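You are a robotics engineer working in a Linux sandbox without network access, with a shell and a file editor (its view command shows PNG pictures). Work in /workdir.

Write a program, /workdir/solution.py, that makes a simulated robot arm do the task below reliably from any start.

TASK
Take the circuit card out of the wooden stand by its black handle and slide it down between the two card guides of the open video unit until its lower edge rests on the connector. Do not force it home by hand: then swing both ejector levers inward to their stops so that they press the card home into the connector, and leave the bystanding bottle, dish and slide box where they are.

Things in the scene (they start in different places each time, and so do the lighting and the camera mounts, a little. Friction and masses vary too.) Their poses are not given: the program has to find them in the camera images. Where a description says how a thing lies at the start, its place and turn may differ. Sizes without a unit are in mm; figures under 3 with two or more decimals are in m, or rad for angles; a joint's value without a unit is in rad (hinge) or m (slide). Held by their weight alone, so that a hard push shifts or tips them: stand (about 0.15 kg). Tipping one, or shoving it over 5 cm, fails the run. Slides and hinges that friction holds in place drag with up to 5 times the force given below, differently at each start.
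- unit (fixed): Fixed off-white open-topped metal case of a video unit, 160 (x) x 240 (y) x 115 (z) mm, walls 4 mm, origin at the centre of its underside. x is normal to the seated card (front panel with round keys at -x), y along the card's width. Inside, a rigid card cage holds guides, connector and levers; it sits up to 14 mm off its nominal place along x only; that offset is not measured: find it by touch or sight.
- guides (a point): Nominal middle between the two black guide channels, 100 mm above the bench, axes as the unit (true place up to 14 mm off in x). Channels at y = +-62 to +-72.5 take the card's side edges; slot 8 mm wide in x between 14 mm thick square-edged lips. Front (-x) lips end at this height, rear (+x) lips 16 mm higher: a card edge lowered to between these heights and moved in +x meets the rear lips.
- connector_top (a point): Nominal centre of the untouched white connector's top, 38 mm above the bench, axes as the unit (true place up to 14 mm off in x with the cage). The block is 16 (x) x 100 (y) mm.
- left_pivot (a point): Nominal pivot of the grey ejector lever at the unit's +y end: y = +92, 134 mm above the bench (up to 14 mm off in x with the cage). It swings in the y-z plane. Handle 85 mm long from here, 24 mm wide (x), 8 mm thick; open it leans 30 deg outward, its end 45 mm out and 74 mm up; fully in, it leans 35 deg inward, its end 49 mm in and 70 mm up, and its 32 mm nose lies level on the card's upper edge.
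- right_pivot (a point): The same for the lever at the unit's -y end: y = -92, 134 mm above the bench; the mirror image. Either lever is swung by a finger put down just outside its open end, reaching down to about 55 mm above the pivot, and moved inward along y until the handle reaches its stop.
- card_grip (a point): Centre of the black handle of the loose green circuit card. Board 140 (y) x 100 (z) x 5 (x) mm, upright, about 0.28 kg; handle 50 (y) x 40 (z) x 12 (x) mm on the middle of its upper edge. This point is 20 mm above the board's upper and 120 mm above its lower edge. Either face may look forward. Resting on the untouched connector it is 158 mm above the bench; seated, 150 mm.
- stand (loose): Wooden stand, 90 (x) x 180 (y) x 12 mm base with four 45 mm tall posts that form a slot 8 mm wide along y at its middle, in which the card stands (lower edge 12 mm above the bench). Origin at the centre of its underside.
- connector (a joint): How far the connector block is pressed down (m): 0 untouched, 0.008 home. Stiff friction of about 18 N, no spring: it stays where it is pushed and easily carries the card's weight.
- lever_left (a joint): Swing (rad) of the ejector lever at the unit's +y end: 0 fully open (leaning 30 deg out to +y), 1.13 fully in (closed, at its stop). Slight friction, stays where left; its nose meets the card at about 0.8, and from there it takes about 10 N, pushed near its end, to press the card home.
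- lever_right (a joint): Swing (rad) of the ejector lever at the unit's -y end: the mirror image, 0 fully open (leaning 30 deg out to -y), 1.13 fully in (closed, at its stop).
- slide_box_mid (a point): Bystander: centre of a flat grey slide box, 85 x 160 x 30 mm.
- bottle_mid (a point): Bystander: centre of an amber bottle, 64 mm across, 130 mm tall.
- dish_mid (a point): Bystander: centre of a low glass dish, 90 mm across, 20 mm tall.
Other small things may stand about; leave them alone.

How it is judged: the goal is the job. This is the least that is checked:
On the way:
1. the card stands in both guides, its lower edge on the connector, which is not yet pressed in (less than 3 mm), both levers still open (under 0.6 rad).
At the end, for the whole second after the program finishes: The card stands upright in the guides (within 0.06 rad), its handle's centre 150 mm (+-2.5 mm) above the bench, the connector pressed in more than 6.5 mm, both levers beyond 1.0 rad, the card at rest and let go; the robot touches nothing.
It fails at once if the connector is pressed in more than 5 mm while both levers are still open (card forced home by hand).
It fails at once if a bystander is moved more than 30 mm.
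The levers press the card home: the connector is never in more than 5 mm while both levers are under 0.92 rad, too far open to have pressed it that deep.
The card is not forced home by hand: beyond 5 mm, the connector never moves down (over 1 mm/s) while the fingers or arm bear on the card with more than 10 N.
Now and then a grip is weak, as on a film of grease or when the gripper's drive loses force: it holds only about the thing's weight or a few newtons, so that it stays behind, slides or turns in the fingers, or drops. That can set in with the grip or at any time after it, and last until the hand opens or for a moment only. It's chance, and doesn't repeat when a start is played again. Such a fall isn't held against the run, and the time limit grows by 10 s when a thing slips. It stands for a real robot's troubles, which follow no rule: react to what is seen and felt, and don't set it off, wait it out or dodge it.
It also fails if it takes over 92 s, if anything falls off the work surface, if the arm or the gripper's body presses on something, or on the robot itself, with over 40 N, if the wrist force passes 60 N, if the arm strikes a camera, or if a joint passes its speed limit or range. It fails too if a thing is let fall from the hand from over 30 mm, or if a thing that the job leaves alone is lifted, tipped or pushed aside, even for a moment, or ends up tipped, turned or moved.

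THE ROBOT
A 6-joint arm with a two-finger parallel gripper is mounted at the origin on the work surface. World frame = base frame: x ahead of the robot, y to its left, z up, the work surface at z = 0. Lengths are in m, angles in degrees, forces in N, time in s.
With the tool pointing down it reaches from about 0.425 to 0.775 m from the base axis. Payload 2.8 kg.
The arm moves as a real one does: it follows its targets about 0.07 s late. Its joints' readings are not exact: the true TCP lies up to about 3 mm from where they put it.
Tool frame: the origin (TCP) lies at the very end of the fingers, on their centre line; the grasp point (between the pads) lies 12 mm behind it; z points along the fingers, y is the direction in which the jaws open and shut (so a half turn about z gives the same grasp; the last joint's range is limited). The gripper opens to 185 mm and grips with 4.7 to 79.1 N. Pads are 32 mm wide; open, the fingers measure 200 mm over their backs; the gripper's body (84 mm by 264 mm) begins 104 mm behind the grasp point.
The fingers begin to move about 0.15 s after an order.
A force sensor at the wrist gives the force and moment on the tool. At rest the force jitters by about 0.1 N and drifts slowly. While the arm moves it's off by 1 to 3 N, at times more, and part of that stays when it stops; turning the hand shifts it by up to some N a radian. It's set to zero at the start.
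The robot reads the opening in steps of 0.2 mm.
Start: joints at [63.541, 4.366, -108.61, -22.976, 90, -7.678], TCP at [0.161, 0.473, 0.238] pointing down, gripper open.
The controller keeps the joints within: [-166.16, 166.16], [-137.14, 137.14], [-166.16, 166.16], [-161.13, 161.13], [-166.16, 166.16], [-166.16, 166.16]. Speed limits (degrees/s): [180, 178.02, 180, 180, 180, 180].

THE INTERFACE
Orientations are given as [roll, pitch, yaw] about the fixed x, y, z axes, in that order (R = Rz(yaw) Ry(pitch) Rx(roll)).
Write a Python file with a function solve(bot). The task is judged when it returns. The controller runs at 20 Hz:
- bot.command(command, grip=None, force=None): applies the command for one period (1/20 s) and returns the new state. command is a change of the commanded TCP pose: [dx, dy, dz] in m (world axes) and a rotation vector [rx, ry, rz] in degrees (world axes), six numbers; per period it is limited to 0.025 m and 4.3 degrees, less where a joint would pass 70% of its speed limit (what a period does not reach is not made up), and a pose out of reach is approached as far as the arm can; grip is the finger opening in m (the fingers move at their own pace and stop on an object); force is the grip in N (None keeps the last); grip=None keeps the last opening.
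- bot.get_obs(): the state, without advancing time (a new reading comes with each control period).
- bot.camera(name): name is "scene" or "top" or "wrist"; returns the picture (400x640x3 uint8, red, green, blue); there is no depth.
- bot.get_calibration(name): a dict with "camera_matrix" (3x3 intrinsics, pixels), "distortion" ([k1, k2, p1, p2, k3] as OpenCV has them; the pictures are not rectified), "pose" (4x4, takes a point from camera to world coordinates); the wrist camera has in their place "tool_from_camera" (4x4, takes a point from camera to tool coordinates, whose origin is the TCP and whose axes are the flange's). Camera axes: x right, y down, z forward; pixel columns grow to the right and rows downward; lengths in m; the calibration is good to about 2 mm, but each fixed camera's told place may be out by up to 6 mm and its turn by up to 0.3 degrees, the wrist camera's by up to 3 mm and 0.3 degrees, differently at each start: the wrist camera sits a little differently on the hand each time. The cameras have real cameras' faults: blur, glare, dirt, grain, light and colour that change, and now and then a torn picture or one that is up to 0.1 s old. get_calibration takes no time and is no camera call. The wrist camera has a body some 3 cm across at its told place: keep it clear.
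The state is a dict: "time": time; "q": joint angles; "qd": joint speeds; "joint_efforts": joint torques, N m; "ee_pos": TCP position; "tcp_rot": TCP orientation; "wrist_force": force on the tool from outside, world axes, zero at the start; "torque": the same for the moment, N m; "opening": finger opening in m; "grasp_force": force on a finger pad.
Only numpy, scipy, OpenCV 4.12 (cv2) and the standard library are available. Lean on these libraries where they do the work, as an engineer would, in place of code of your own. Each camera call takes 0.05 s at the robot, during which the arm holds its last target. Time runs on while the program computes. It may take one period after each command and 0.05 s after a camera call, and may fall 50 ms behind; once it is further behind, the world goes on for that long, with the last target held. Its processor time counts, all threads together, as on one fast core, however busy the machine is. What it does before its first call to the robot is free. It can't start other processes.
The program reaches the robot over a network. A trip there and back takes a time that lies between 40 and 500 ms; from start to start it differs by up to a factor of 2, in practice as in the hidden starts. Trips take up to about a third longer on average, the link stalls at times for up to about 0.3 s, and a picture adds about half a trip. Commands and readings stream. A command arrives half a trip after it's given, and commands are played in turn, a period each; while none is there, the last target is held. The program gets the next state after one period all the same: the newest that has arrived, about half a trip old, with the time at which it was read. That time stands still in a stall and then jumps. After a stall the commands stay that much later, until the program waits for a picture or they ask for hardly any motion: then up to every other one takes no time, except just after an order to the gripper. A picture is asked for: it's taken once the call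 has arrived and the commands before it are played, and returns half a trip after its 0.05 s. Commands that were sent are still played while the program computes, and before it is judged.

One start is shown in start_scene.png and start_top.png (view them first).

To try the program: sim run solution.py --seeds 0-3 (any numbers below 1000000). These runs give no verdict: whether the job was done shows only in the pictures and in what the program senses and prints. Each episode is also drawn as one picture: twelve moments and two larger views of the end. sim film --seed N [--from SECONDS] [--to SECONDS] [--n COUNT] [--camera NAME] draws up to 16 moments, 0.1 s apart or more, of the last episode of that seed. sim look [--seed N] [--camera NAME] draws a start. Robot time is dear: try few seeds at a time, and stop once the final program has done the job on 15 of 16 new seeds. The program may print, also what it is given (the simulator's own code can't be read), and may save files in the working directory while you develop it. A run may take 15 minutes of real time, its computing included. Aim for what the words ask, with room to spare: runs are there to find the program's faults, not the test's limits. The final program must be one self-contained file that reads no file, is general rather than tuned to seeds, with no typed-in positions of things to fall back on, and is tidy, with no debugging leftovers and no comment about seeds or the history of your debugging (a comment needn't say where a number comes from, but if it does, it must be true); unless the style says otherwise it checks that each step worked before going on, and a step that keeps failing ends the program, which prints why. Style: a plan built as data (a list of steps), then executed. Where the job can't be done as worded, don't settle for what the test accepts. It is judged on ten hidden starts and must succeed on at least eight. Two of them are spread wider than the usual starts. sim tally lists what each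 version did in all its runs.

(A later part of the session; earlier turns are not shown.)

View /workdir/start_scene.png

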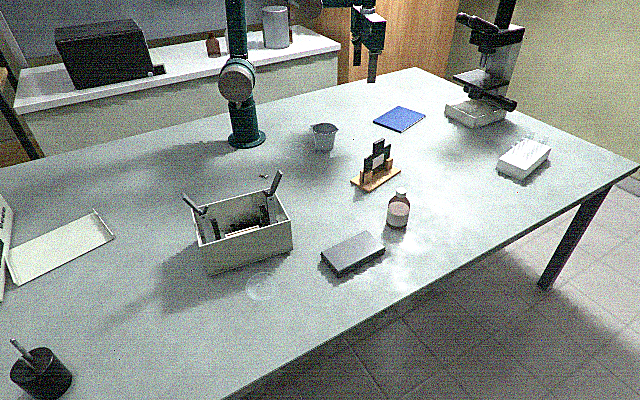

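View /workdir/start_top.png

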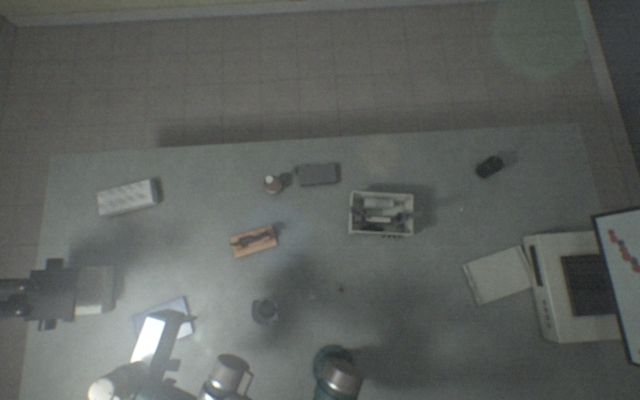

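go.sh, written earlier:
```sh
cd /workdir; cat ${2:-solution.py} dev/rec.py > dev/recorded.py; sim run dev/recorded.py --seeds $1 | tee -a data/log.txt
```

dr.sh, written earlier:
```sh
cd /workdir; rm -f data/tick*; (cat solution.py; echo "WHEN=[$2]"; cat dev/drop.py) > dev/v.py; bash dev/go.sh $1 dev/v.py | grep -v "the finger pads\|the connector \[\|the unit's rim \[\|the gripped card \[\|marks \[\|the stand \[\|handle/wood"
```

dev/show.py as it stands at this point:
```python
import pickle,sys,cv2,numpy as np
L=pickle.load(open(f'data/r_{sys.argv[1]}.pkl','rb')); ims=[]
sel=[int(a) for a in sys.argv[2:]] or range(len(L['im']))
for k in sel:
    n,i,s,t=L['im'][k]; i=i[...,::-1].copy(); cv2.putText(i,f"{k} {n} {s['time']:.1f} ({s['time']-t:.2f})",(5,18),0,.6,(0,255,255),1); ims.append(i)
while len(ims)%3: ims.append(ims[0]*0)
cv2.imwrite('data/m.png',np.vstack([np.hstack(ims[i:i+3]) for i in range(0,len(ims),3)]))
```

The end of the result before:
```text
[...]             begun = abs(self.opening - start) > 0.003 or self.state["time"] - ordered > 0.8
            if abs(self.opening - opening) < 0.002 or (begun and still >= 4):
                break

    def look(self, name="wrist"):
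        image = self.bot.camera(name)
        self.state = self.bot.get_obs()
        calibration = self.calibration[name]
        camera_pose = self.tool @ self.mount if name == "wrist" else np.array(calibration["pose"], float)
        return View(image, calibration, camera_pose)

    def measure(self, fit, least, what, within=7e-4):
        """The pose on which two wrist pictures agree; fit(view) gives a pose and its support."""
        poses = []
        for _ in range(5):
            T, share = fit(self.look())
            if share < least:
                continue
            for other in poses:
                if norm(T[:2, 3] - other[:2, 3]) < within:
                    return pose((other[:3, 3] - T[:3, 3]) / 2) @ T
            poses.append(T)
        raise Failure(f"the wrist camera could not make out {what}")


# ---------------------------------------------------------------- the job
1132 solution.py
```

```bash
cd /workdir; md5sum solution.py; sim run solution.py --seeds 100-103 | tee data/final1.txt | grep -v ': done$'
```

```text
d58a70acd0348e142fb9977ba7b9b791  solution.py
seed 100: ran (41.79 s, 0.29 s of it while the program computed)
  peaks (forces smoothed over 0.04 s; joint_speed as a share of its limit): {'wrist_N': 10.71, 'joint_speed': 0.41}
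  printed:
    The card's lower edge stopped 39.7 mm above the bench.
    The levers stand 110.9 mm apart and give no further.
seed 101: ran (40.87 s, 0.34 s of it while the program computed)
  peaks (forces smoothed over 0.04 s; joint_speed as a share of its limit): {'wrist_N': 8.71, 'joint_speed': 0.41}
  printed:
    The card's lower edge stopped 38.7 mm above the bench.
    The levers stand 111.1 mm apart and give no further.
seed 102: ran (40.47 s, 0.35 s of it while the program computed)
  peaks (forces smoothed over 0.04 s; joint_speed as a share of its limit): {'wrist_N': 10.05, 'joint_speed': 0.41}
  printed:
    The card has slid about 2 mm in the fingers.
    The card's lower edge stopped 40.7 mm above the bench.
    The levers stand 110.3 mm apart and give no further.
seed 103: ran (40.04 s, 0.32 s of it while the program computed)
  peaks (forces smoothed over 0.04 s; joint_speed as a share of its limit): {'wrist_N': 11.62, 'joint_speed': 0.43}
  printed:
    The card's lower edge stopped 39.4 mm above the bench.
    The levers stand 111.1 mm apart and give no further.
seed 100 drawn, picture: /workdir/pics/film_36_100.png
seed 101 drawn, picture: /workdir/pics/film_36_101.png
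seed 102 drawn, picture: /workdir/pics/film_36_102.png
seed 103 drawn, picture: /workdir/pics/film_36_103.png
4 run
```

```bash
cd /workdir; sim run solution.py --seeds 104-109 | tee data/final2.txt | grep -v ': done$'; cat > dev/ends.py <<'E'
import cv2,glob,sys,numpy as np
rows=[]
for s in range(int(sys.argv[1]),int(sys.argv[2])+1):
    im=cv2.imread(sorted(glob.glob(f'pics/film_*_{s}.png'))[-1])
    t=np.hstack([im[700:1000,80:520],cv2.resize(im[30:180,60:260],(300,300*3//4)).repeat(1,0)[[min(i,224) for i in range(300)]][:, :240][:,:0],np.vstack([im[30:180,50:270],im[480:630,950:1170]])]).copy()
    cv2.putText(t,str(s),(5,20),0,.7,(0,255,255),2); rows.append(t)
while len(rows)%3: rows.append(rows[0]*0)
cv2.imwrite('data/m.png',np.vstack([np.hstack(rows[i:i+3]) for i in range(0,len(rows),3)]))
E
python3 dev/ends.py 100 109
```

View /workdir/data/m.png

```text
seed 104: ran (40.6 s, 0.35 s of it while the program computed)
  peaks (forces smoothed over 0.04 s; joint_speed as a share of its limit): {'wrist_N': 12.15, 'joint_speed': 0.41}
  printed:
    The card's lower edge stopped 39.7 mm above the bench.
    The levers stand 111.6 mm apart and give no further.
seed 105: ran (39.08 s, 0.35 s of it while the program computed)
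  peaks (forces smoothed over 0.04 s; joint_speed as a share of its limit): {'wrist_N': 10.34, 'joint_speed': 0.41}
  printed:
    The card's lower edge stopped 38.6 mm above the bench.
    The levers stand 110.1 mm apart and give no further.
seed 106: ran (40.84 s, 0.33 s of it while the program computed)
  peaks (forces smoothed over 0.04 s; joint_speed as a share of its limit): {'wrist_N': 11.87, 'joint_speed': 0.41}
  printed:
    The card's lower edge stopped 38.8 mm above the bench.
    The levers stand 110.9 mm apart and give no further.
seed 107: ran (43.63 s, 0.28 s of it while the program computed)
  peaks (forces smoothed over 0.04 s; joint_speed as a share of its limit): {'wrist_N': 10.14, 'joint_speed': 0.41}
  printed:
    The card's lower edge stopped 39.4 mm above the bench.
    The levers stand 111.6 mm apart and give no further.
seed 108: ran (39.03 s, 0.3 s of it while the program computed)
  peaks (forces smoothed over 0.04 s; joint_speed as a share of its limit): {'wrist_N': 11.11, 'joint_speed': 0.41}
  printed:
    The card's lower edge stopped 38.7 mm above the bench.
    The levers stand 110.3 mm apart and give no further.
seed 109: ran (41.23 s, 0.31 s of it while the program computed)
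  peaks (forces smoothed over 0.04 s; joint_speed as a share of its limit): {'wrist_N': 8.46, 'joint_speed': 0.41}
  printed:
    The card's lower edge stopped 38.2 mm above the bench.
    The levers stand 111.5 mm apart and give no further.
seed 104 drawn, picture: /workdir/pics/film_42_104.png
seed 105 drawn, picture: /workdir/pics/film_42_105.png
seed 106 drawn, picture: /workdir/pics/film_42_106.png
seed 107 drawn, picture: /workdir/pics/film_42_107.png
seed 108 drawn, picture: /workdir/pics/film_42_108.png
seed 109 drawn, picture: /workdir/pics/film_42_109.png
6 run
```

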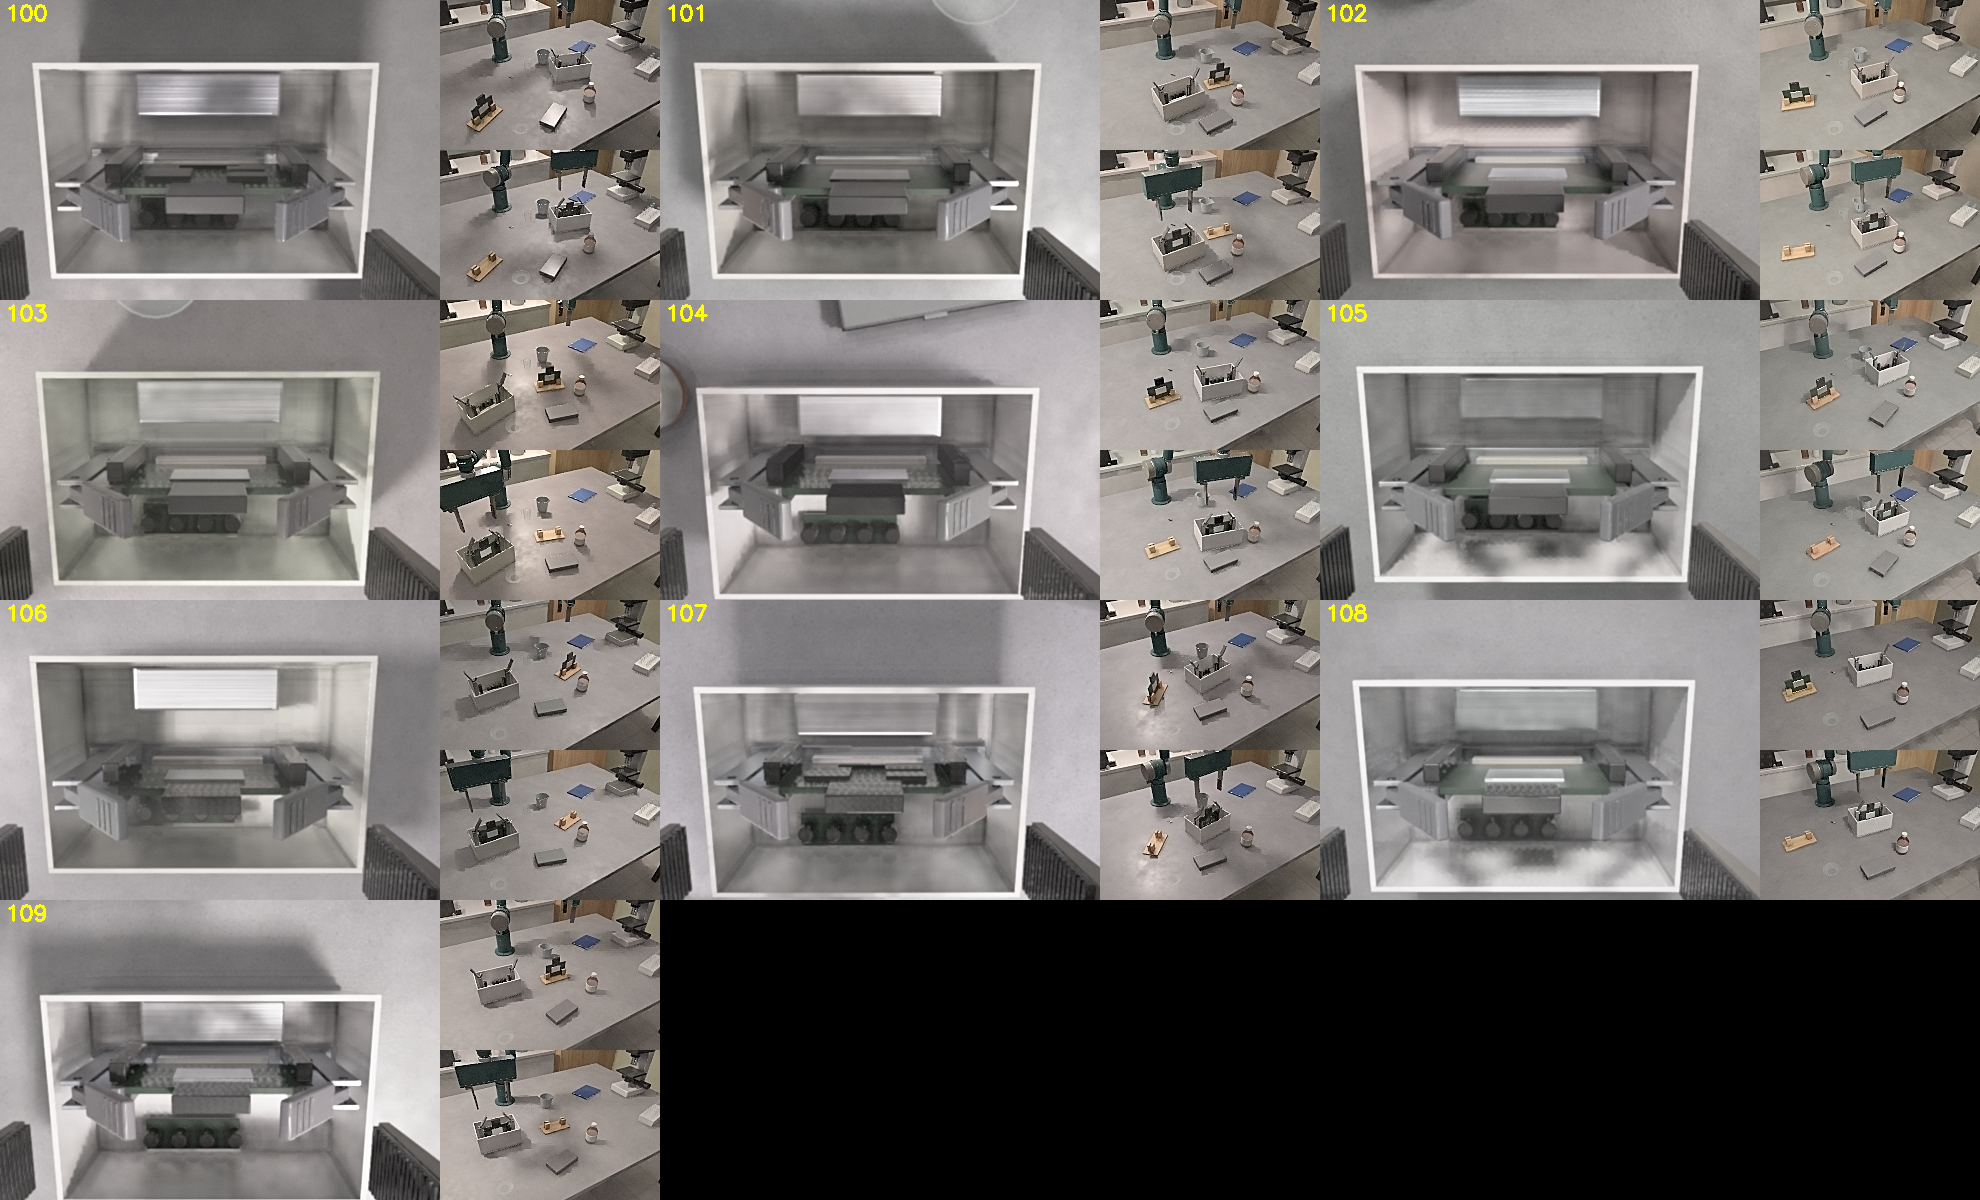

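```bash
cd /workdir; sim run solution.py --seeds 110-115 | tee data/final3.txt | grep -v ': done$'; python3 dev/ends.py 110 115; cat data/final?.txt | grep -c 'withdraw: done'; md5sum solution.py; sim tally | tail -25
```

View /workdir/data/m.png

```text
seed 110: ran (40.0 s, 0.32 s of it while the program computed)
  peaks (forces smoothed over 0.04 s; joint_speed as a share of its limit): {'wrist_N': 8.6, 'joint_speed': 0.41}
  printed:
    The card's lower edge stopped 38.8 mm above the bench.
    The levers stand 110.9 mm apart and give no further.
seed 111: ran (40.37 s, 0.38 s of it while the program computed)
  peaks (forces smoothed over 0.04 s; joint_speed as a share of its limit): {'wrist_N': 14.89, 'joint_speed': 0.41}
  printed:
    The card's lower edge stopped 38.7 mm above the bench.
    The levers stand 111.5 mm apart and give no further.
seed 112: ran (39.44 s, 0.35 s of it while the program computed)
  peaks (forces smoothed over 0.04 s; joint_speed as a share of its limit): {'wrist_N': 10.21, 'joint_speed': 0.41}
  printed:
    The card's lower edge stopped 38.9 mm above the bench.
    The levers stand 110.1 mm apart and give no further.
seed 113: ran (39.59 s, 0.33 s of it while the program computed)
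  peaks (forces smoothed over 0.04 s; joint_speed as a share of its limit): {'wrist_N': 11.2, 'joint_speed': 0.41}
  printed:
    The card's lower edge stopped 40.0 mm above the bench.
    The levers stand 110.9 mm apart and give no further.
seed 114: ran (41.63 s, 0.32 s of it while the program computed)
  peaks (forces smoothed over 0.04 s; joint_speed as a share of its limit): {'wrist_N': 10.67, 'joint_speed': 0.41}
  printed:
    The card's lower edge stopped 39.2 mm above the bench.
    The levers stand 110.7 mm apart and give no further.
seed 115: ran (40.73 s, 0.31 s of it while the program computed)
  peaks (forces smoothed over 0.04 s; joint_speed as a share of its limit): {'wrist_N': 9.37, 'joint_speed': 0.54}
  printed:
    The card's lower edge stopped 37.9 mm above the bench.
    The levers stand 110.7 mm apart and give no further.
seed 110 drawn, picture: /workdir/pics/film_48_110.png
seed 111 drawn, picture: /workdir/pics/film_48_111.png
seed 112 drawn, picture: /workdir/pics/film_48_112.png
seed 113 drawn, picture: /workdir/pics/film_48_113.png
seed 114 drawn, picture: /workdir/pics/film_48_114.png
seed 115 drawn, picture: /workdir/pics/film_48_115.png
6 run
16
d58a70acd0348e142fb9977ba7b9b791  solution.py
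versions 1-5: 12 runs
version 6, dev/recorded.py: 6 runs, on seeds 11-16; peak wrist force 8 N, highest fall 135 mm, largest shift of a thing to be left alone 10 mm
version 7, dev/recorded.py: 1 runs, on seeds 13; peak wrist force 35 N, highest fall 77 mm, largest shift of a thing to be left alone 12 mm
version 8, dev/recorded.py: 1 runs, on seeds 16; peak wrist force 12 N, highest fall 109 mm, largest shift of a thing to be left alone 0 mm
version 9, dev/recorded.py: 3 runs, on seeds 12-14; peak wrist force 27 N, highest fall 135 mm, largest shift of a thing to be left alone 7 mm
version 10, dev/recorded.py: 1 runs, on seeds 12; peak wrist force 8 N, highest fall 0 mm, largest shift of a thing to be left alone 6 mm
version 11, dev/recorded.py: 1 runs, on seeds 11; peak wrist force 36 N, highest fall 55 mm, largest shift of a thing to be left alone 63 mm
version 12, dev/recorded.py: 1 runs, on seeds 1; peak wrist force 10 N, highest fall 0 mm, largest shift of a thing to be left alone 1 mm
version 13, dev/recorded.py: 1 runs, on seeds 2; peak wrist force 13 N, highest fall 0 mm, largest shift of a thing to be left alone 4 mm
version 14, dev/recorded.py: 1 runs, on seeds 3; peak wrist force 10 N, highest fall 1 mm, largest shift of a thing to be left alone 2 mm
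version 15, dev/recorded.py: 1 runs, on seeds 4; peak wrist force 15 N, highest fall 18 mm, largest shift of a thing to be left alone 1 mm
version 16, dev/recorded.py: 3 runs, on seeds 17-19; peak wrist force 6 N, highest fall 0 mm, largest shift of a thing to be left alone 1 mm
version 17, solution.py as it stands: 16 runs, on seeds 100-115; peak wrist force 15 N, highest fall 0 mm, largest shift of a thing to be left alone 2 mm
```

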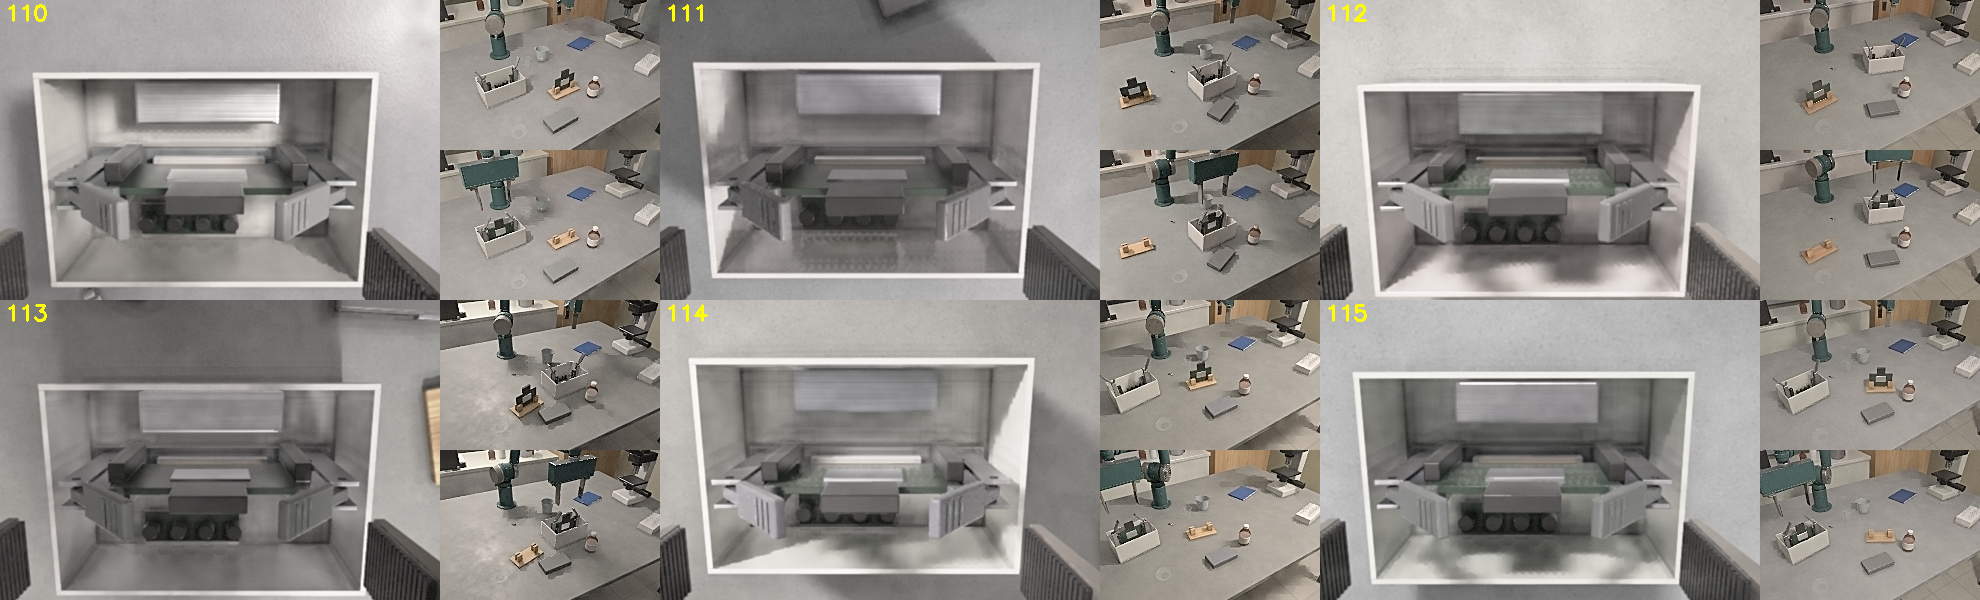

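```bash
cd /workdir && md5sum solution.py && wc -l solution.py && grep -n "^def \|^class \|^PLAN\|    def " solution.py && cat dev/dr.sh
```

```bash
cd /workdir && sim tally
```

```text
d58a70acd0348e142fb9977ba7b9b791  solution.py
1132 solution.py
43:class Failure(Exception):
47:class CardLost(Failure):
53:def pose(xyz=(0, 0, 0), rpy=(0, 0, 0)):
60:def put(T, points):
64:def yaw_of(T):
68:def at_height(T, z):
72:def hand(xyz, yaw):
77:def wrist_angle(tool):
83:def wrist_can_take(frame, yaw):
87:def within_wrist_range(frame, yaw):
94:class View:
97:    def __init__(self, image, calibration, camera_pose):
107:    def project(self, points):
117:    def sample(self, channel, pixels):
121:    def plan_view(self, channel, z, centre, half_width, cell):
129:def search(plans, score, centre, cell, yaws):
147:def search_unit(views, centre, half_width, cell, yaws):
151:    def score(g):
163:def search_patch(plans, half_sizes, contrast, centre, cell, yaws):
168:    def score(g):
175:def search_stand(views, centre, half_width, cell, yaws):
180:def outline(hx, hy, z, step, keep=lambda x, y: True):
182:    def spaced(half):
200:def fit_edges(view, channel, edges, guess, spread, reaches):
211:    def moved(z):
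216:    def misfit(z):
239:def fit_rim(view, guess):
243:def fit_base(view, guess):
247:def find_stand(view, rough):
252:def find_standing_card(view, stand):
258:    def darkness(outward):
271:def find_lying_card(view, centre):
280:    def gold(end):
287:def find_handle_on_rim(view, unit):
299:def edge_near(view, pixel, reach):
314:class Arm:
317:    def __init__(self, bot):
330:    def tool(self):
334:    def force(self):
338:    def opening(self):
342:    def is_empty(self):
346:    def grip_is_weak(self):
350:    def error(self):
353:    def step(self, goal=None):
364:    def hold(self, seconds):
368:    def move(self, *goals, speed=0.4, accel=1.0, limit=15):
394:    def yield_to_contact(self):
398:    def rest(self):
413:    def feel(self, direction, distance, speed, limit, unloaded):
440:    def lower(self, z, speed, limit, unloaded):
443:    def rise(self, z, **options):
447:    def order_jaws(self, opening, force=GRIP_FORCE):
451:    def jaws(self, opening, force=GRIP_FORCE):
464:    def look(self, name="wrist"):
471:    def measure(self, fit, least, what, within=7e-4):
487:class Job:
490:    def __init__(self, bot):
503:    def cage(self):
507:    def outward(self):
511:    def turn_unit_frame(self):
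514:    def face_unit(self, yaw):
519:    def refit_unit(self, least):
522:    def carrying(self, card):
526:    def card_height(self):
529:    def require_card(self):
533:    def card_is_unmoved(self, slide=0.0, views=None):
541:    def mark_shift(self, view, point, slide):
545:    def route(self):
554:def survey(job):
561:def next_guess(guesses, what):
571:def calibrate_camera(job):
581:def locate_unit(job):
599:def locate_stand(job):
608:def locate_card(job):
612:def grasp(job):
632:def lift(job):
645:def carry(job):
666:def line_up(job):
672:def insert(job):
677:    def over_slot(z):
712:def let_go(job):
719:def release(job):
724:def face_levers(job):
736:def reach_levers(job, y):
746:def swing_lever(job, side):
757:def press_home(job):
779:def withdraw(job):
790:def open_jaws(job):
794:def set_down(job):
810:def put_back(job):
828:def stands_in_guides(job):
842:def find_fallen_card(job):
867:def gather_leaning_card(job):
893:def obstacles(job):
902:def hand_fits(tool, opening, points):
911:def lying_grasp(board):
918:def can_pick_up(board, points):
925:def plan_drag(board, points):
929:    def touches(T):
948:def clear_lying_card(job):
976:def pick_up_lying_card(job):
996:def swing_card_upright(job):
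1005:    def arc(slope):
1008:    def pads_at(point, tilt):
1044:def feel_for_slot(job):
1075:PLAN = [
1103:def solve(bot):
1109:    def say(text):
cd /workdir; rm -f data/tick*; (cat solution.py; echo "WHEN=[$2]"; cat dev/drop.py) > dev/v.py; bash dev/go.sh $1 dev/v.py | grep -v "the finger pads\|the connector \[\|the unit's rim \[\|the gripped card \[\|marks \[\|the stand \[\|handle/wood"
```

```text
versions 1-5: 12 runs
version 6, dev/recorded.py: 6 runs, on seeds 11-16; peak wrist force 8 N, highest fall 135 mm, largest shift of a thing to be left alone 10 mm
version 7, dev/recorded.py: 1 runs, on seeds 13; peak wrist force 35 N, highest fall 77 mm, largest shift of a thing to be left alone 12 mm
version 8, dev/recorded.py: 1 runs, on seeds 16; peak wrist force 12 N, highest fall 109 mm, largest shift of a thing to be left alone 0 mm
version 9, dev/recorded.py: 3 runs, on seeds 12-14; peak wrist force 27 N, highest fall 135 mm, largest shift of a thing to be left alone 7 mm
version 10, dev/recorded.py: 1 runs, on seeds 12; peak wrist force 8 N, highest fall 0 mm, largest shift of a thing to be left alone 6 mm
version 11, dev/recorded.py: 1 runs, on seeds 11; peak wrist force 36 N, highest fall 55 mm, largest shift of a thing to be left alone 63 mm
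version 12, dev/recorded.py: 1 runs, on seeds 1; peak wrist force 10 N, highest fall 0 mm, largest shift of a thing to be left alone 1 mm
version 13, dev/recorded.py: 1 runs, on seeds 2; peak wrist force 13 N, highest fall 0 mm, largest shift of a thing to be left alone 4 mm
version 14, dev/recorded.py: 1 runs, on seeds 3; peak wrist force 10 N, highest fall 1 mm, largest shift of a thing to be left alone 2 mm
version 15, dev/recorded.py: 1 runs, on seeds 4; peak wrist force 15 N, highest fall 18 mm, largest shift of a thing to be left alone 1 mm
version 16, dev/recorded.py: 3 runs, on seeds 17-19; peak wrist force 6 N, highest fall 0 mm, largest shift of a thing to be left alone 1 mm
version 17, solution.py as it stands: 16 runs, on seeds 100-115; peak wrist force 15 N, highest fall 0 mm, largest shift of a thing to be left alone 2 mm
```

```bash
cd /workdir && sed -n 1,45p solution.py && sed -n 485,665p solution.py
```

```bash
cd /workdir && sed -n 786,1132p solution.py; cat dev/drop.py dev/go.sh
```

```text
"""Fit the circuit card into the video unit and press it home with the ejector levers.

The fixed cameras find the unit and the stand roughly; edge fits in the wrist camera's
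pictures place them, the card and the card cage to a fraction of a millimetre. The card is
lowered under a force guard until it touches the connector. The jaws then swing each lever
most of the way and finally squeeze both at once, so the grip force limits the press.

Lengths are in m, angles in degrees, forces in N. Poses are 4x4 matrices. The card's frame
is at the middle of its lower edge, with x normal to the board.
"""
from collections import Counter, namedtuple

import cv2
import numpy as np
from numpy.linalg import inv, norm
from scipy.optimize import least_squares
from scipy.spatial.transform import Rotation

cv2.setNumThreads(1)

PERIOD = 0.05
OPEN = 0.185
WRIST_RANGE = 162            # usable part of the last joint's range
TURN_RATES = (45, 45, 75)    # degrees/s at most, about x, y and z
WORKSPACE = ((0.55, 0.0), 0.62)  # centre and half width of the square searched for things

RIM = (0.080, 0.120, 0.115)  # half sizes and height of the unit's rim
BASE = (0.045, 0.090, 0.012)  # the same for the stand's base
WALL, FLOOR, POST_TOP = 0.004, 0.004, 0.057
CONNECTOR_TOP, FRONT_LIPS, REAR_LIPS = 0.038, 0.100, 0.116
BOARD_TOP, HANDLE_TOP = 0.100, 0.140

GRIP_HEIGHT = 0.104          # finger ends above the card's lower edge
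LYING_GRIP = 0.122           # pads' middle from the lower edge when the card is picked up flat
GRIP_FORCE, FULL_FORCE = 40, 79
CARRY_HEIGHT = 0.16          # card's lower edge: clears rim and bottle even if it has slid
LANE = 0.04                  # the card passes the levers this far in front of or behind them
ABOVE_LEVERS, ON_LEVERS = 0.232, 0.192  # heights of the finger ends
OUTSIDE_OPEN, OUTSIDE_SWUNG = 0.148, 0.085  # a finger's y: outside an open lever, after its swing
CLOSED_SPAN = 0.112          # jaw opening across both levers at their stops


class Failure(Exception):
    """A step did not do what it should."""

# ---------------------------------------------------------------- the job

class Job:
    """What the steps know and hand on to each other."""

    def __init__(self, bot):
        self.arm = Arm(bot)
        self.unit_guesses, self.stand_guesses = [], []
        self.unit = self.stand = self.card = None
        self.cage_offset = 0.0
        self.held = None             # the card in the tool's frame
        self.marks = []              # (point, pixel): the held card's ends in the wrist picture
        self.regrasped = False
        self.lane = 1                # side of the guides on which the card was brought up
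        self.lying = None            # a fallen card's board, flat on the bench
        self.leaning = []            # (side, y) of the places in the case to try for a fallen card

    @property
    def cage(self):
        return self.unit @ pose((self.cage_offset, 0, 0))

    @property
    def outward(self):
        """1 if the unit frame's x points away from the robot (to the rear), else -1."""
        return np.sign(self.unit[:2, 0] @ self.unit[:2, 3])

    def turn_unit_frame(self):
        self.unit, self.cage_offset = self.unit @ pose(rpy=(0, 0, 180)), -self.cage_offset

    def face_unit(self, yaw):
        """Choose the unit's frame so that the wrist can take this yaw in it."""
        if not wrist_can_take(self.unit, yaw):
            self.turn_unit_frame()

    def refit_unit(self, least):
        self.unit = self.arm.measure(lambda view: fit_rim(view, self.unit), least, "the unit's rim")

    def carrying(self, card):
        """The tool pose that brings the held card to the given pose."""
        return card @ inv(self.held)

    def card_height(self):
        return (self.arm.tool @ self.held)[2, 3] - self.unit[2, 3]

    def require_card(self):
        if self.arm.is_empty:
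            raise CardLost("the card fell out of the fingers")

    def card_is_unmoved(self, slide=0.0, views=None):
        """Whether a picture shows the held card's ends where they were, or slid down by so much."""
        for view in views or (self.arm.look() for _ in range(3)):
            if all(edge_near(view, pixel + self.mark_shift(view, point, slide), 2) is not None
                   for point, pixel in self.marks):
                return True
        return False

    def mark_shift(self, view, point, slide):
        before, after = view.project(put(self.arm.tool @ self.held, [point, np.subtract(point, (0, 0, slide))]))
        return after - before

    def route(self):
        """Card poses from above the stand, past the lever, to the lane beside the guides."""
        x, y = (inv(self.cage) @ self.stand)[:2, 3]
        share = 0.24 / max(abs(y), 0.24)
        gate = (self.lane * max(LANE, self.lane * x * share), y * share, CARRY_HEIGHT)
        return [self.stand @ pose((0, 0, CARRY_HEIGHT)), self.cage @ pose(gate),
                self.cage @ pose((self.lane * LANE, 0, CARRY_HEIGHT))]


def survey(job):
    views = [job.arm.look("top"), job.arm.look("scene")]
    area = (*WORKSPACE, 0.004, range(-90, 90, 3))
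    job.unit_guesses = search_unit(views, *area)
    job.stand_guesses = search_stand(views, *area)


def next_guess(guesses, what):
    """The best guess within reach; it moves down the list in case it proves wrong."""
    guesses[:] = [T for T in guesses if 0.36 < norm(T[:2, 3]) < 0.80]
    if not guesses:
        raise Failure(f"no {what} is seen within reach")
    guess = guesses.pop(0)
    guesses.insert(1, guess)
    return within_wrist_range(guess, 90)


def calibrate_camera(job):
    """Correct the wrist camera's place across and along the fingers from the open pads' ends."""
    arm = job.arm
    tips = outline(0.016, arm.opening / 2, 0, 0.002, lambda x, y: -0.013 < x < 0.009)
    tips[:, 3:] *= -1
    seen = arm.measure(lambda v: fit_edges(v, v.dark, tips, arm.tool, (0, 0.004, 0.004, 0, 0, 0), (14, 4, 2)),
                       0.6, "the finger pads")
    arm.mount[:3, 3] -= (inv(arm.tool) @ seen)[:3, 3]


def locate_unit(job):
    arm = job.arm
    rough = next_guess(job.unit_guesses, "video unit")
    raised, above = at_height(arm.goal, 0.30), rough @ hand((0, -0.015, 0.31), 90)
    halfway = (raised[:2, 3] + above[:2, 3]) / 2
    if norm(halfway) < 0.40:  # swing wide of the robot's own base
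        arm.move(raised, hand((*halfway * 0.45 / norm(halfway), 0.31), yaw_of(raised)), above)
    else:
        arm.move(raised, above)
    arm.rest()
    yaws = yaw_of(rough) + np.arange(-9, 9.1, 1.5)
    job.unit = arm.measure(lambda v: fit_rim(v, search_unit([v], rough[:2, 3], 0.19, 0.002, yaws)[0]),
                           0.6, "the unit's rim")
    cage = arm.measure(lambda v: fit_edges(v, v.warm, STRIPE_EDGES, job.unit, (0.02, 0, 0, 0, 0, 0), (20, 4, 2)),
                       0.5, "the connector")
    job.cage_offset = (inv(job.unit) @ cage)[0, 3]


def locate_stand(job):
    arm = job.arm
    rough = job.stand if job.stand is not None else next_guess(job.stand_guesses, "stand")
    rough, job.stand = at_height(rough, job.unit[2, 3]), None
    arm.move(at_height(arm.goal, max(arm.goal[2, 3], 0.26)), rough @ hand((0, -0.02, 0.26), 90))
    arm.rest()
    job.stand = arm.measure(lambda view: find_stand(view, rough), 0.5, "the stand")


def locate_card(job):
    job.card = job.arm.measure(lambda view: find_standing_card(view, job.stand), 0.4, "the card in the stand")


def grasp(job):
    arm = job.arm
    arm.order_jaws(0.045)
    arm.move(job.card @ hand((0, 0, HANDLE_TOP + 0.03), 90))
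    arm.jaws(0.045)
    arm.move(job.card @ hand((0, 0, GRIP_HEIGHT), 90), speed=0.1, limit=8)
    arm.rest()
    arm.jaws(0)
    if not 0.009 < arm.opening < 0.015:
        raise Failure(f"the jaws closed to {arm.opening * 1e3:.0f} mm, not on the handle")
    card = arm.measure(lambda v: fit_edges(v, v.dark, CARD_EDGES, job.card, (0.002, 0, 0, 0, 0, 0.5), (5, 2)),
                       0.25, "the gripped card")
    job.held = inv(arm.tool) @ card
    view = arm.look()
    found = [edge_near(view, pixel, 7) for pixel in view.project(put(card, HELD_MARKS))]
    job.marks = [(point, pixel) for point, pixel in zip(HELD_MARKS, found) if pixel is not None]
    if not job.marks:
        raise Failure("the gripped card's ends are not where they should be")


def lift(job):
    """Raise the card a little within the stand's slot and see that it comes along."""
    arm = job.arm
    arm.move(pose((0, 0, 0.012)) @ arm.goal, accel=0.4)
    arm.rest()
    job.require_card()
    if not job.card_is_unmoved():
        raise Failure("the card did not come along with the fingers")
    if arm.grip_is_weak:
        raise Failure("the jaws have lost their force")
    arm.holding = True


def carry(job):
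    """Bring the card past the lever, to just in front of or behind the guides."""
    arm = job.arm
    job.face_unit(90)
    job.lane = 1 if (inv(job.cage) @ job.stand)[0, 3] > 0 else -1
    arm.move(*map(job.carrying, [at_height(job.card, CARRY_HEIGHT), *job.route()[1:]]))
    arm.rest()
    job.require_card()
    if not job.card_is_unmoved():
        job.require_card()
        view = arm.look()
        slide = next((s for s in np.arange(0.001, 0.028, 0.001) if job.card_is_unmoved(s, [view])), None)
        if slide is not None:  # still straight, only lower: the guides are the nearest safe place
            print(f"The card has slid about {slide * 1e3:.0f} mm in the fingers.")
            job.held = job.held @ pose((0, 0, -slide))
        elif not job.regrasped:  # twice running, the picture is the likelier cause; the force guard decides
            job.regrasped = True
            raise Failure("the card has turned in the fingers")
    job.refit_unit(0.5)
```

```text


# ---------------------------------------------------------------- after a slip

def open_jaws(job):
    job.arm.jaws(OPEN)


def set_down(job):
    """Lower the card until the stand's base carries it, and let go."""
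    arm = job.arm
    for shift in (0.0015, -0.003, 0.0045, -0.006, 0):
        arm.rest()
        unloaded = arm.force
        arm.lower(arm.goal[2, 3] - job.card_height() + BASE[2] - 0.003, 0.03, 4, unloaded)
        job.require_card()
        if job.card_height() < POST_TOP - 0.006:
            let_go(job)
            return
        arm.move(pose((0, 0, 0.008)) @ arm.goal, limit=45)
        arm.move(pose(shift * job.stand[:3, 0]) @ arm.goal)
    raise Failure("the card does not go back into the stand")


def put_back(job):
    """Take the card back to the stand, where it comes to rest straight for a new grasp."""
    arm = job.arm
    job.require_card()
    route = job.route()[::-1]
    if norm((arm.goal @ job.held - route[0])[:2, 3]) > 0.15:
        route = route[1:]
    arm.rise(job.carrying(route[0])[2, 3], speed=0.15, limit=45)
    arm.move(*map(job.carrying, route))
    arm.rest()
    job.require_card()
    job.stand = arm.measure(lambda view: find_stand(view, job.stand), 0.4, "the stand")
    arm.move(job.carrying(job.stand @ pose((0, 0, 0.105))), speed=0.1, limit=7)
    set_down(job)


# ---------------------------------------------------------------- after a fall

def stands_in_guides(job):
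    """Feel with the jaws for the handle of a card that stands on the connector."""
    arm = job.arm
    arm.order_jaws(0.045)
    arm.move(job.cage @ hand((0, 0, ABOVE_LEVERS), 90), speed=0.25)
    arm.jaws(0.045)
    arm.move(job.cage @ hand((0, 0, CONNECTOR_TOP + HANDLE_TOP - 0.02), 90), speed=0.07, limit=7)
    arm.jaws(0, 10)
    found = 0.009 < arm.opening < 0.015
    if not found:
        arm.rise(ABOVE_LEVERS)
    return found


def find_fallen_card(job):
    """Look along the card's way; returns the step that can take it from where it is."""
    arm = job.arm
    job.face_unit(90)
    if norm((arm.goal - job.cage)[:2, 3]) < LANE / 2 and stands_in_guides(job):
        return "release the card"
    arm.rise(0.28, limit=30)
    arm.order_jaws(OPEN)
    between = pose((job.stand - job.unit)[:3, 3] / 2) @ job.unit
    for place in (job.unit, within_wrist_range(between, 90), job.stand):
        arm.move(place @ hand((0, 0, 0.33), 90))
        arm.rest()
        for view in (arm.look(), arm.look()):
            job.lying, share = find_lying_card(view, place[:2, 3])
            if share > 0.6:
                return "clear the lying card"
            if place is job.unit and (handle := find_handle_on_rim(view, job.unit)):
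                job.leaning = [handle]
                return "gather the leaning card"
            if place is job.stand and find_standing_card(view, find_stand(view, job.stand)[0])[1] > 0.5:
                return "locate the stand"
    job.leaning = [(side, y) for y in (0, 0.035, -0.035) for side in (job.lane, -job.lane)]
    return "gather the leaning card"


def gather_leaning_card(job):
    """Close the jaws just above the rim on a card that leans in the case, which rights it."""
    arm = job.arm
    for side, y in job.leaning:
        x, y = side * 0.048, np.clip(y, -0.046, 0.046)
        above = job.unit @ hand((x, y, 0.155), 90)
        arm.rise(above[2, 3])
        arm.order_jaws(0.125)
        arm.move(at_height(above, arm.goal[2, 3]), above)
        arm.jaws(0.125)
        arm.move(job.unit @ hand((x, y, RIM[2] + 0.005), 90), speed=0.06, limit=7)
        for opening in np.arange(0.12, 0.01, -0.004):
            arm.order_jaws(opening, 15)
            arm.step()
        arm.jaws(0, 15)
        if not arm.is_empty:
            job.lane, job.held = side, inv(arm.tool) @ job.unit @ pose((x, y, FLOOR))
            arm.order_jaws(0)
            arm.move(pose((0, 0, 0.015)) @ arm.goal, speed=0.04, limit=40)
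            arm.rest()
            if not 0.009 < arm.opening < 0.015:
                raise Failure("the jaws did not get the leaning card's handle")
            return
    raise Failure("the card is nowhere to be found")


def obstacles(job):
    """Points on the unit's walls and levers and on the stand."""
    walls = [outline(*RIM[:2], z, 0.005)[:, :3] for z in (0.01, RIM[2])]
    levers = [(job.cage_offset + x, side * (0.096 + 0.045 * u), 0.134 + 0.076 * u)
              for x in (-0.012, 0.012) for side in (-1, 1) for u in np.linspace(0, 1, 6)]
    stand = np.r_[BASE_EDGES[:, :3], outline(0.018, 0.07, POST_TOP, 0.005)[:, :3]]
    return np.r_[put(job.unit, np.vstack([*walls, levers])), put(job.stand, stand)]


def hand_fits(tool, opening, points):
    """Whether fingers, body and camera can go straight down to the bench at this pose."""
    x, y, height = (put(inv(tool), points) * (1, 1, -1)).T
    fingers = (abs(x) < 0.018) & (abs(y) < opening / 2 + 0.008 + 0.11 * height)
    body = (abs(x) < 0.047) & (abs(y) < 0.137) & (height > 0.12)
    camera = (abs(x - 0.078) < 0.035) & (abs(y) < 0.04) & (height > 0.18)
    return not (fingers | body | camera).any()


def lying_grasp(board):
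    """Tool pose and opening for the handle's narrow sides, the board on the camera's side."""
    tool = board @ hand((BOARD_TOP / 2 - LYING_GRIP, 0, 0), 0)
    excess = wrist_angle(tool) - np.clip(wrist_angle(tool), -WRIST_RANGE, WRIST_RANGE)
    return tool @ pose(rpy=(0, 0, -excess)), 0.06 + 0.0007 * abs(excess)


def can_pick_up(board, points):
    x, y, z = put(inv(board), points).T
    overhung = ((abs(x) < 0.055) & (abs(y) < 0.075) & (z > 0.12)).any()
    tool, opening = lying_grasp(board)
    return not overhung and 0.415 < norm(tool[:2, 3]) < 0.76 and hand_fits(tool, opening, points)


def plan_drag(board, points):
    """A fingertip pose on the board and the shortest clear drag after which it can be picked up."""
    low = points[points[:, 2] < 0.03]

    def touches(T):
        x, y, _ = put(inv(T), low).T
        return ((abs(x) < 0.048) & (abs(y) < 0.068) | (abs(x + 0.068) < 0.02) & (abs(y) < 0.023)).sum()

    for length in (0.04, 0.07, 0.10, 0.13, 0.16):
        for heading in np.radians(range(0, 360, 15)):
            shift = length * np.array((np.cos(heading), np.sin(heading), 0))
            way = [pose(u * shift) for u in (0, 0.25, 0.5, 0.75, 1 - 0.012 / length, 1)]
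            if not all(can_pick_up(T @ board, points) for T in way[-2:]):
                continue
            if any(touches(T @ board) > touches(board) + 2 for T in way):
                continue
            for turn in sorted(range(-90, 90, 15), key=abs):
                tool = within_wrist_range(board @ pose((-0.01, 0, 0), (0, 0, turn)), 0) @ hand((0, 0, 0), 0)
                if all(hand_fits(T @ tool, 0, points) and norm((T @ tool)[:2, 3]) > 0.415 for T in way):
                    return tool, shift
    raise Failure("the hand cannot get at the fallen card")


def clear_lying_card(job):
    """Place the lying card exactly; if the hand has no room there, drag it out first."""
    arm = job.arm
    for _ in range(3):
        spot = job.lying[:2, 3]
        arm.order_jaws(OPEN)
        arm.move(at_height(arm.goal, 0.26), at_height(lying_grasp(job.lying)[0], 0.26))
        arm.rest()
        job.lying = at_height(arm.measure(lambda view: find_lying_card(view, spot), 0.55, "the lying card", 0.002), 0)
        stand, share = find_stand(arm.look(), job.stand)
        if share > 0.5:
            job.stand = stand
        if can_pick_up(job.lying, obstacles(job)):
            return
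        tool, shift = plan_drag(job.lying, obstacles(job))
        arm.order_jaws(0)
        arm.move(at_height(tool, 0.25), speed=0.25)
        arm.move(at_height(tool, 0.02), speed=0.25, limit=8)
        arm.rest()
        if not arm.lower(-0.002, 0.012, 8, arm.force):
            raise Failure("the fingertips did not meet the lying card")
        arm.move(pose((0, 0, -0.001)) @ arm.goal, limit=40)
        arm.move(pose(shift) @ arm.goal, speed=0.07, limit=35)
        arm.move(pose((0, 0, 0.02)) @ arm.goal, limit=50)
        job.lying = pose(shift) @ job.lying
    raise Failure("the fallen card cannot be dragged clear")


def pick_up_lying_card(job):
    arm = job.arm
    tool, opening = lying_grasp(job.lying)
    arm.order_jaws(opening)
    arm.move(at_height(tool, 0.25))
    arm.jaws(opening)
    arm.move(at_height(tool, 0.009), speed=0.18, limit=7)
    arm.rest()
    arm.lower(-0.005, 0.005, 2.5, arm.force)
    arm.move(pose((0, 0, 0.0015)) @ arm.goal, limit=40)
    for _ in range(3):  # each closing turns a skewed card further into line
        arm.jaws(0, 60)
        if abs(arm.opening - 0.05) < 0.001:
            arm.move(at_height(arm.goal, 0.26), accel=0.6)
            job.require_card()
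            return
        arm.jaws(0.06)
    raise Failure("the jaws did not get the lying card's handle")


def swing_card_upright(job):
    """Turn the card upright in the pads by pushing its lower edge against the rear wall."""
    arm = job.arm
    if job.outward < 0:
        job.turn_unit_frame()
    wall = RIM[0] - WALL - 0.0025  # the card's middle when it lies against the wall
    rearward = job.unit[:3, 0]
    lean = np.interp(norm(job.unit[:2, 3]), (0.42, 0.66), (45, 22))  # as much as the arm's reach allows

    def arc(slope):
        return np.array((-np.cos(np.radians(slope)), 0, np.sin(np.radians(slope))))

    def pads_at(point, tilt):
        return job.unit @ pose(point, (0, tilt, 0)) @ hand((0, 0, -0.005), 0)

    start = (wall - 0.012, 0, 0.098) + LYING_GRIP * arc(lean)
    arm.move(pads_at((start[0], 0, 0.265), 0), accel=0.6)
    arm.move(pads_at(start + (0, 0, 0.03), lean), pads_at(start, lean), speed=0.15, limit=10)
    arm.rest()
    job.require_card()
    arm.order_jaws(0, 30)
    if not arm.feel(rearward, 0.03, 0.015, 1.5, arm.force):
        raise Failure("the card's edge did not meet the wall")
    start[0] += (arm.goal - pads_at(start, lean))[:3, 3] @ rearward
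    for u in np.linspace(0, 1, 60):  # a little wide and high, so that the edge drags up the wall
        point = start + 1.08 * LYING_GRIP * (arc(lean + u * (80 - lean)) - arc(lean))
        arm.step(pads_at(point + (0, 0, 0.005 * min(1, 3 * u)), lean * (1 - u)))
        if norm(arm.force) > 30:
            raise Failure("the card does not turn in the pads")
    arm.move(pose(-0.005 * rearward - (0, 0, 0.068)) @ arm.goal, speed=0.12)
    arm.rest()
    job.require_card()
    # Once the card lies flat on the wall it turns about the rim, which takes far more force.
    unloaded = arm.force
    arm.feel(rearward, 0.012, 0.015, 10, unloaded)
    turning = (unloaded - arm.force) @ rearward
    if not arm.feel(rearward, 0.04, 0.012, max(1.6 * turning, turning + 1.2), unloaded):
        raise Failure("the card did not come to lie on the wall")
    job.held = inv(arm.tool) @ job.unit @ pose((wall, 0, 0.035))
    job.held[1, 3], job.marks, job.lane = 0, [], 1
    arm.order_jaws(0, 60)
    arm.move(pose(-0.012 * rearward) @ arm.goal)
    arm.move(job.carrying(job.route()[-1]))
    arm.rest()
    job.refit_unit(0.4)
    job.require_card()


def feel_for_slot(job):
    """Place the card's lower edge in the hand by touching the front lips, then the rear lips."""
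    arm = job.arm
    x = -0.011  # the middle of the front lips
    arm.order_jaws(0, 60)
    arm.move(*[job.carrying(job.cage @ pose((x, 0, z))) for z in (0.15, FRONT_LIPS + 0.018)], speed=0.1, limit=7)
    arm.rest()
    unloaded = arm.force
    if not arm.feel((0, 0, -1), 0.04, 0.015, 3, unloaded):
        job.require_card()
        raise Failure("the card did not meet the front lips")
    job.held = inv(arm.tool) @ at_height(arm.tool @ job.held, job.unit[2, 3] + FRONT_LIPS)
    arm.move(pose((0, 0, 0.008)) @ arm.goal, limit=40)
    arm.rest()
    if not arm.feel(job.cage[:3, 0], 0.022, 0.008, 1.5, arm.force):
        job.require_card()
        raise Failure("the card did not meet the rear lips")
    edge = (inv(job.cage) @ arm.tool @ job.held)[:3, 3]
    job.held = job.held @ pose((0.0022 - edge[0], 0, 0))  # the slot's play and the give of the grip
    arm.move(job.carrying(job.cage @ pose((0, 0, REAR_LIPS + 0.008))))
    arm.order_jaws(0, 20)  # light enough for the guides to turn the card the last bit


# ---------------------------------------------------------------- plan

# After a step comes the one it returns, or else `then`, or else the next in the list. A failed
# step is undone and the plan goes on at `resume` (by default the same step); if the card was
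# lost it goes on at SEARCH.
Step = namedtuple("Step", "name action undo resume then tries", defaults=(None, None, None, 3))
SEARCH, END = "find the fallen card", "end"

PLAN = [
    Step("survey the bench", survey),
    Step("calibrate the wrist camera", calibrate_camera),
    Step("locate the unit", locate_unit),
    Step("locate the stand", locate_stand),
    Step("locate the card", locate_card, resume="locate the stand"),
    Step("grasp the card", grasp, let_go, "locate the stand"),
    Step("lift the card", lift, set_down, "locate the stand"),
    Step("carry the card", carry, put_back, "locate the stand"),
    Step("line up with the guides", line_up, put_back, "locate the stand"),
    Step("insert the card", insert, put_back, "locate the stand"),
    Step("release the card", release),
    Step("face the levers", face_levers),
    Step("swing the left lever", lambda job: swing_lever(job, 1), open_jaws),
    Step("swing the right lever", lambda job: swing_lever(job, -1), open_jaws),
    Step("press the card home", press_home, open_jaws, "face the levers"),
    Step("withdraw", withdraw, then=END),

    Step(SEARCH, find_fallen_card),
    Step("gather the leaning card", gather_leaning_card, let_go, SEARCH, tries=2),
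    Step("put the card in the stand", put_back, then="locate the stand"),
    Step("clear the lying card", clear_lying_card, resume=SEARCH, tries=2),
    Step("pick up the lying card", pick_up_lying_card, resume="clear the lying card"),
    Step("swing the card upright", swing_card_upright, tries=1),
    Step("feel for the slot", feel_for_slot, then="insert the card"),
]


def solve(bot):
    job = Job(bot)
    names = [step.name for step in PLAN]
    failures = Counter()
    name = names[0]

    def say(text):
        print(f"{job.arm.state['time']:5.1f} s  {text}")

    while name != END:
        step = PLAN[names.index(name)]
        try:
            name = step.action(job) or step.then or names[names.index(name) + 1]
            say(f"{step.name}: done")
        except Failure as failure:
            say(f"{step.name}: {failure}")
            failures[step.name] += 1
            lost = isinstance(failure, CardLost)
            if failures[step.name] >= (3 if lost else step.tries):
                say(f"Giving up: '{step.name}' failed {failures[step.name]} time(s).")
                return
            name = SEARCH if lost else step.resume or step.name
            try:
                if step.undo and not lost:
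                    step.undo(job)
            except CardLost:
                name = SEARCH
            except Failure as second:
                say(f"Giving up: could not undo '{step.name}': {second}")
                return
_carry = carry
def _drop(job):
    arm = job.arm
    if not getattr(job, 'dropped', False):
        job.dropped = True
        import os
        n = 0
        while True:
            try: os.close(os.open(f'data/tick{n}', os.O_CREAT | os.O_EXCL)); break
            except FileExistsError: n += 1
        at = WHEN[n % len(WHEN)]; count = [0]; step = arm.step
        print('drop at', at)
        def s(goal=None):
            count[0] += 1
            if count[0] == at: arm.order_jaws(0.0135)
            if count[0] == at + 8: arm.order_jaws(0)
            step(goal)
        arm.step = s
    _carry(job)
PLAN[7] = PLAN[7]._replace(action=_drop)
cd /workdir; cat ${2:-solution.py} dev/rec.py > dev/recorded.py; sim run dev/recorded.py --seeds $1 | tee -a data/log.txt
```

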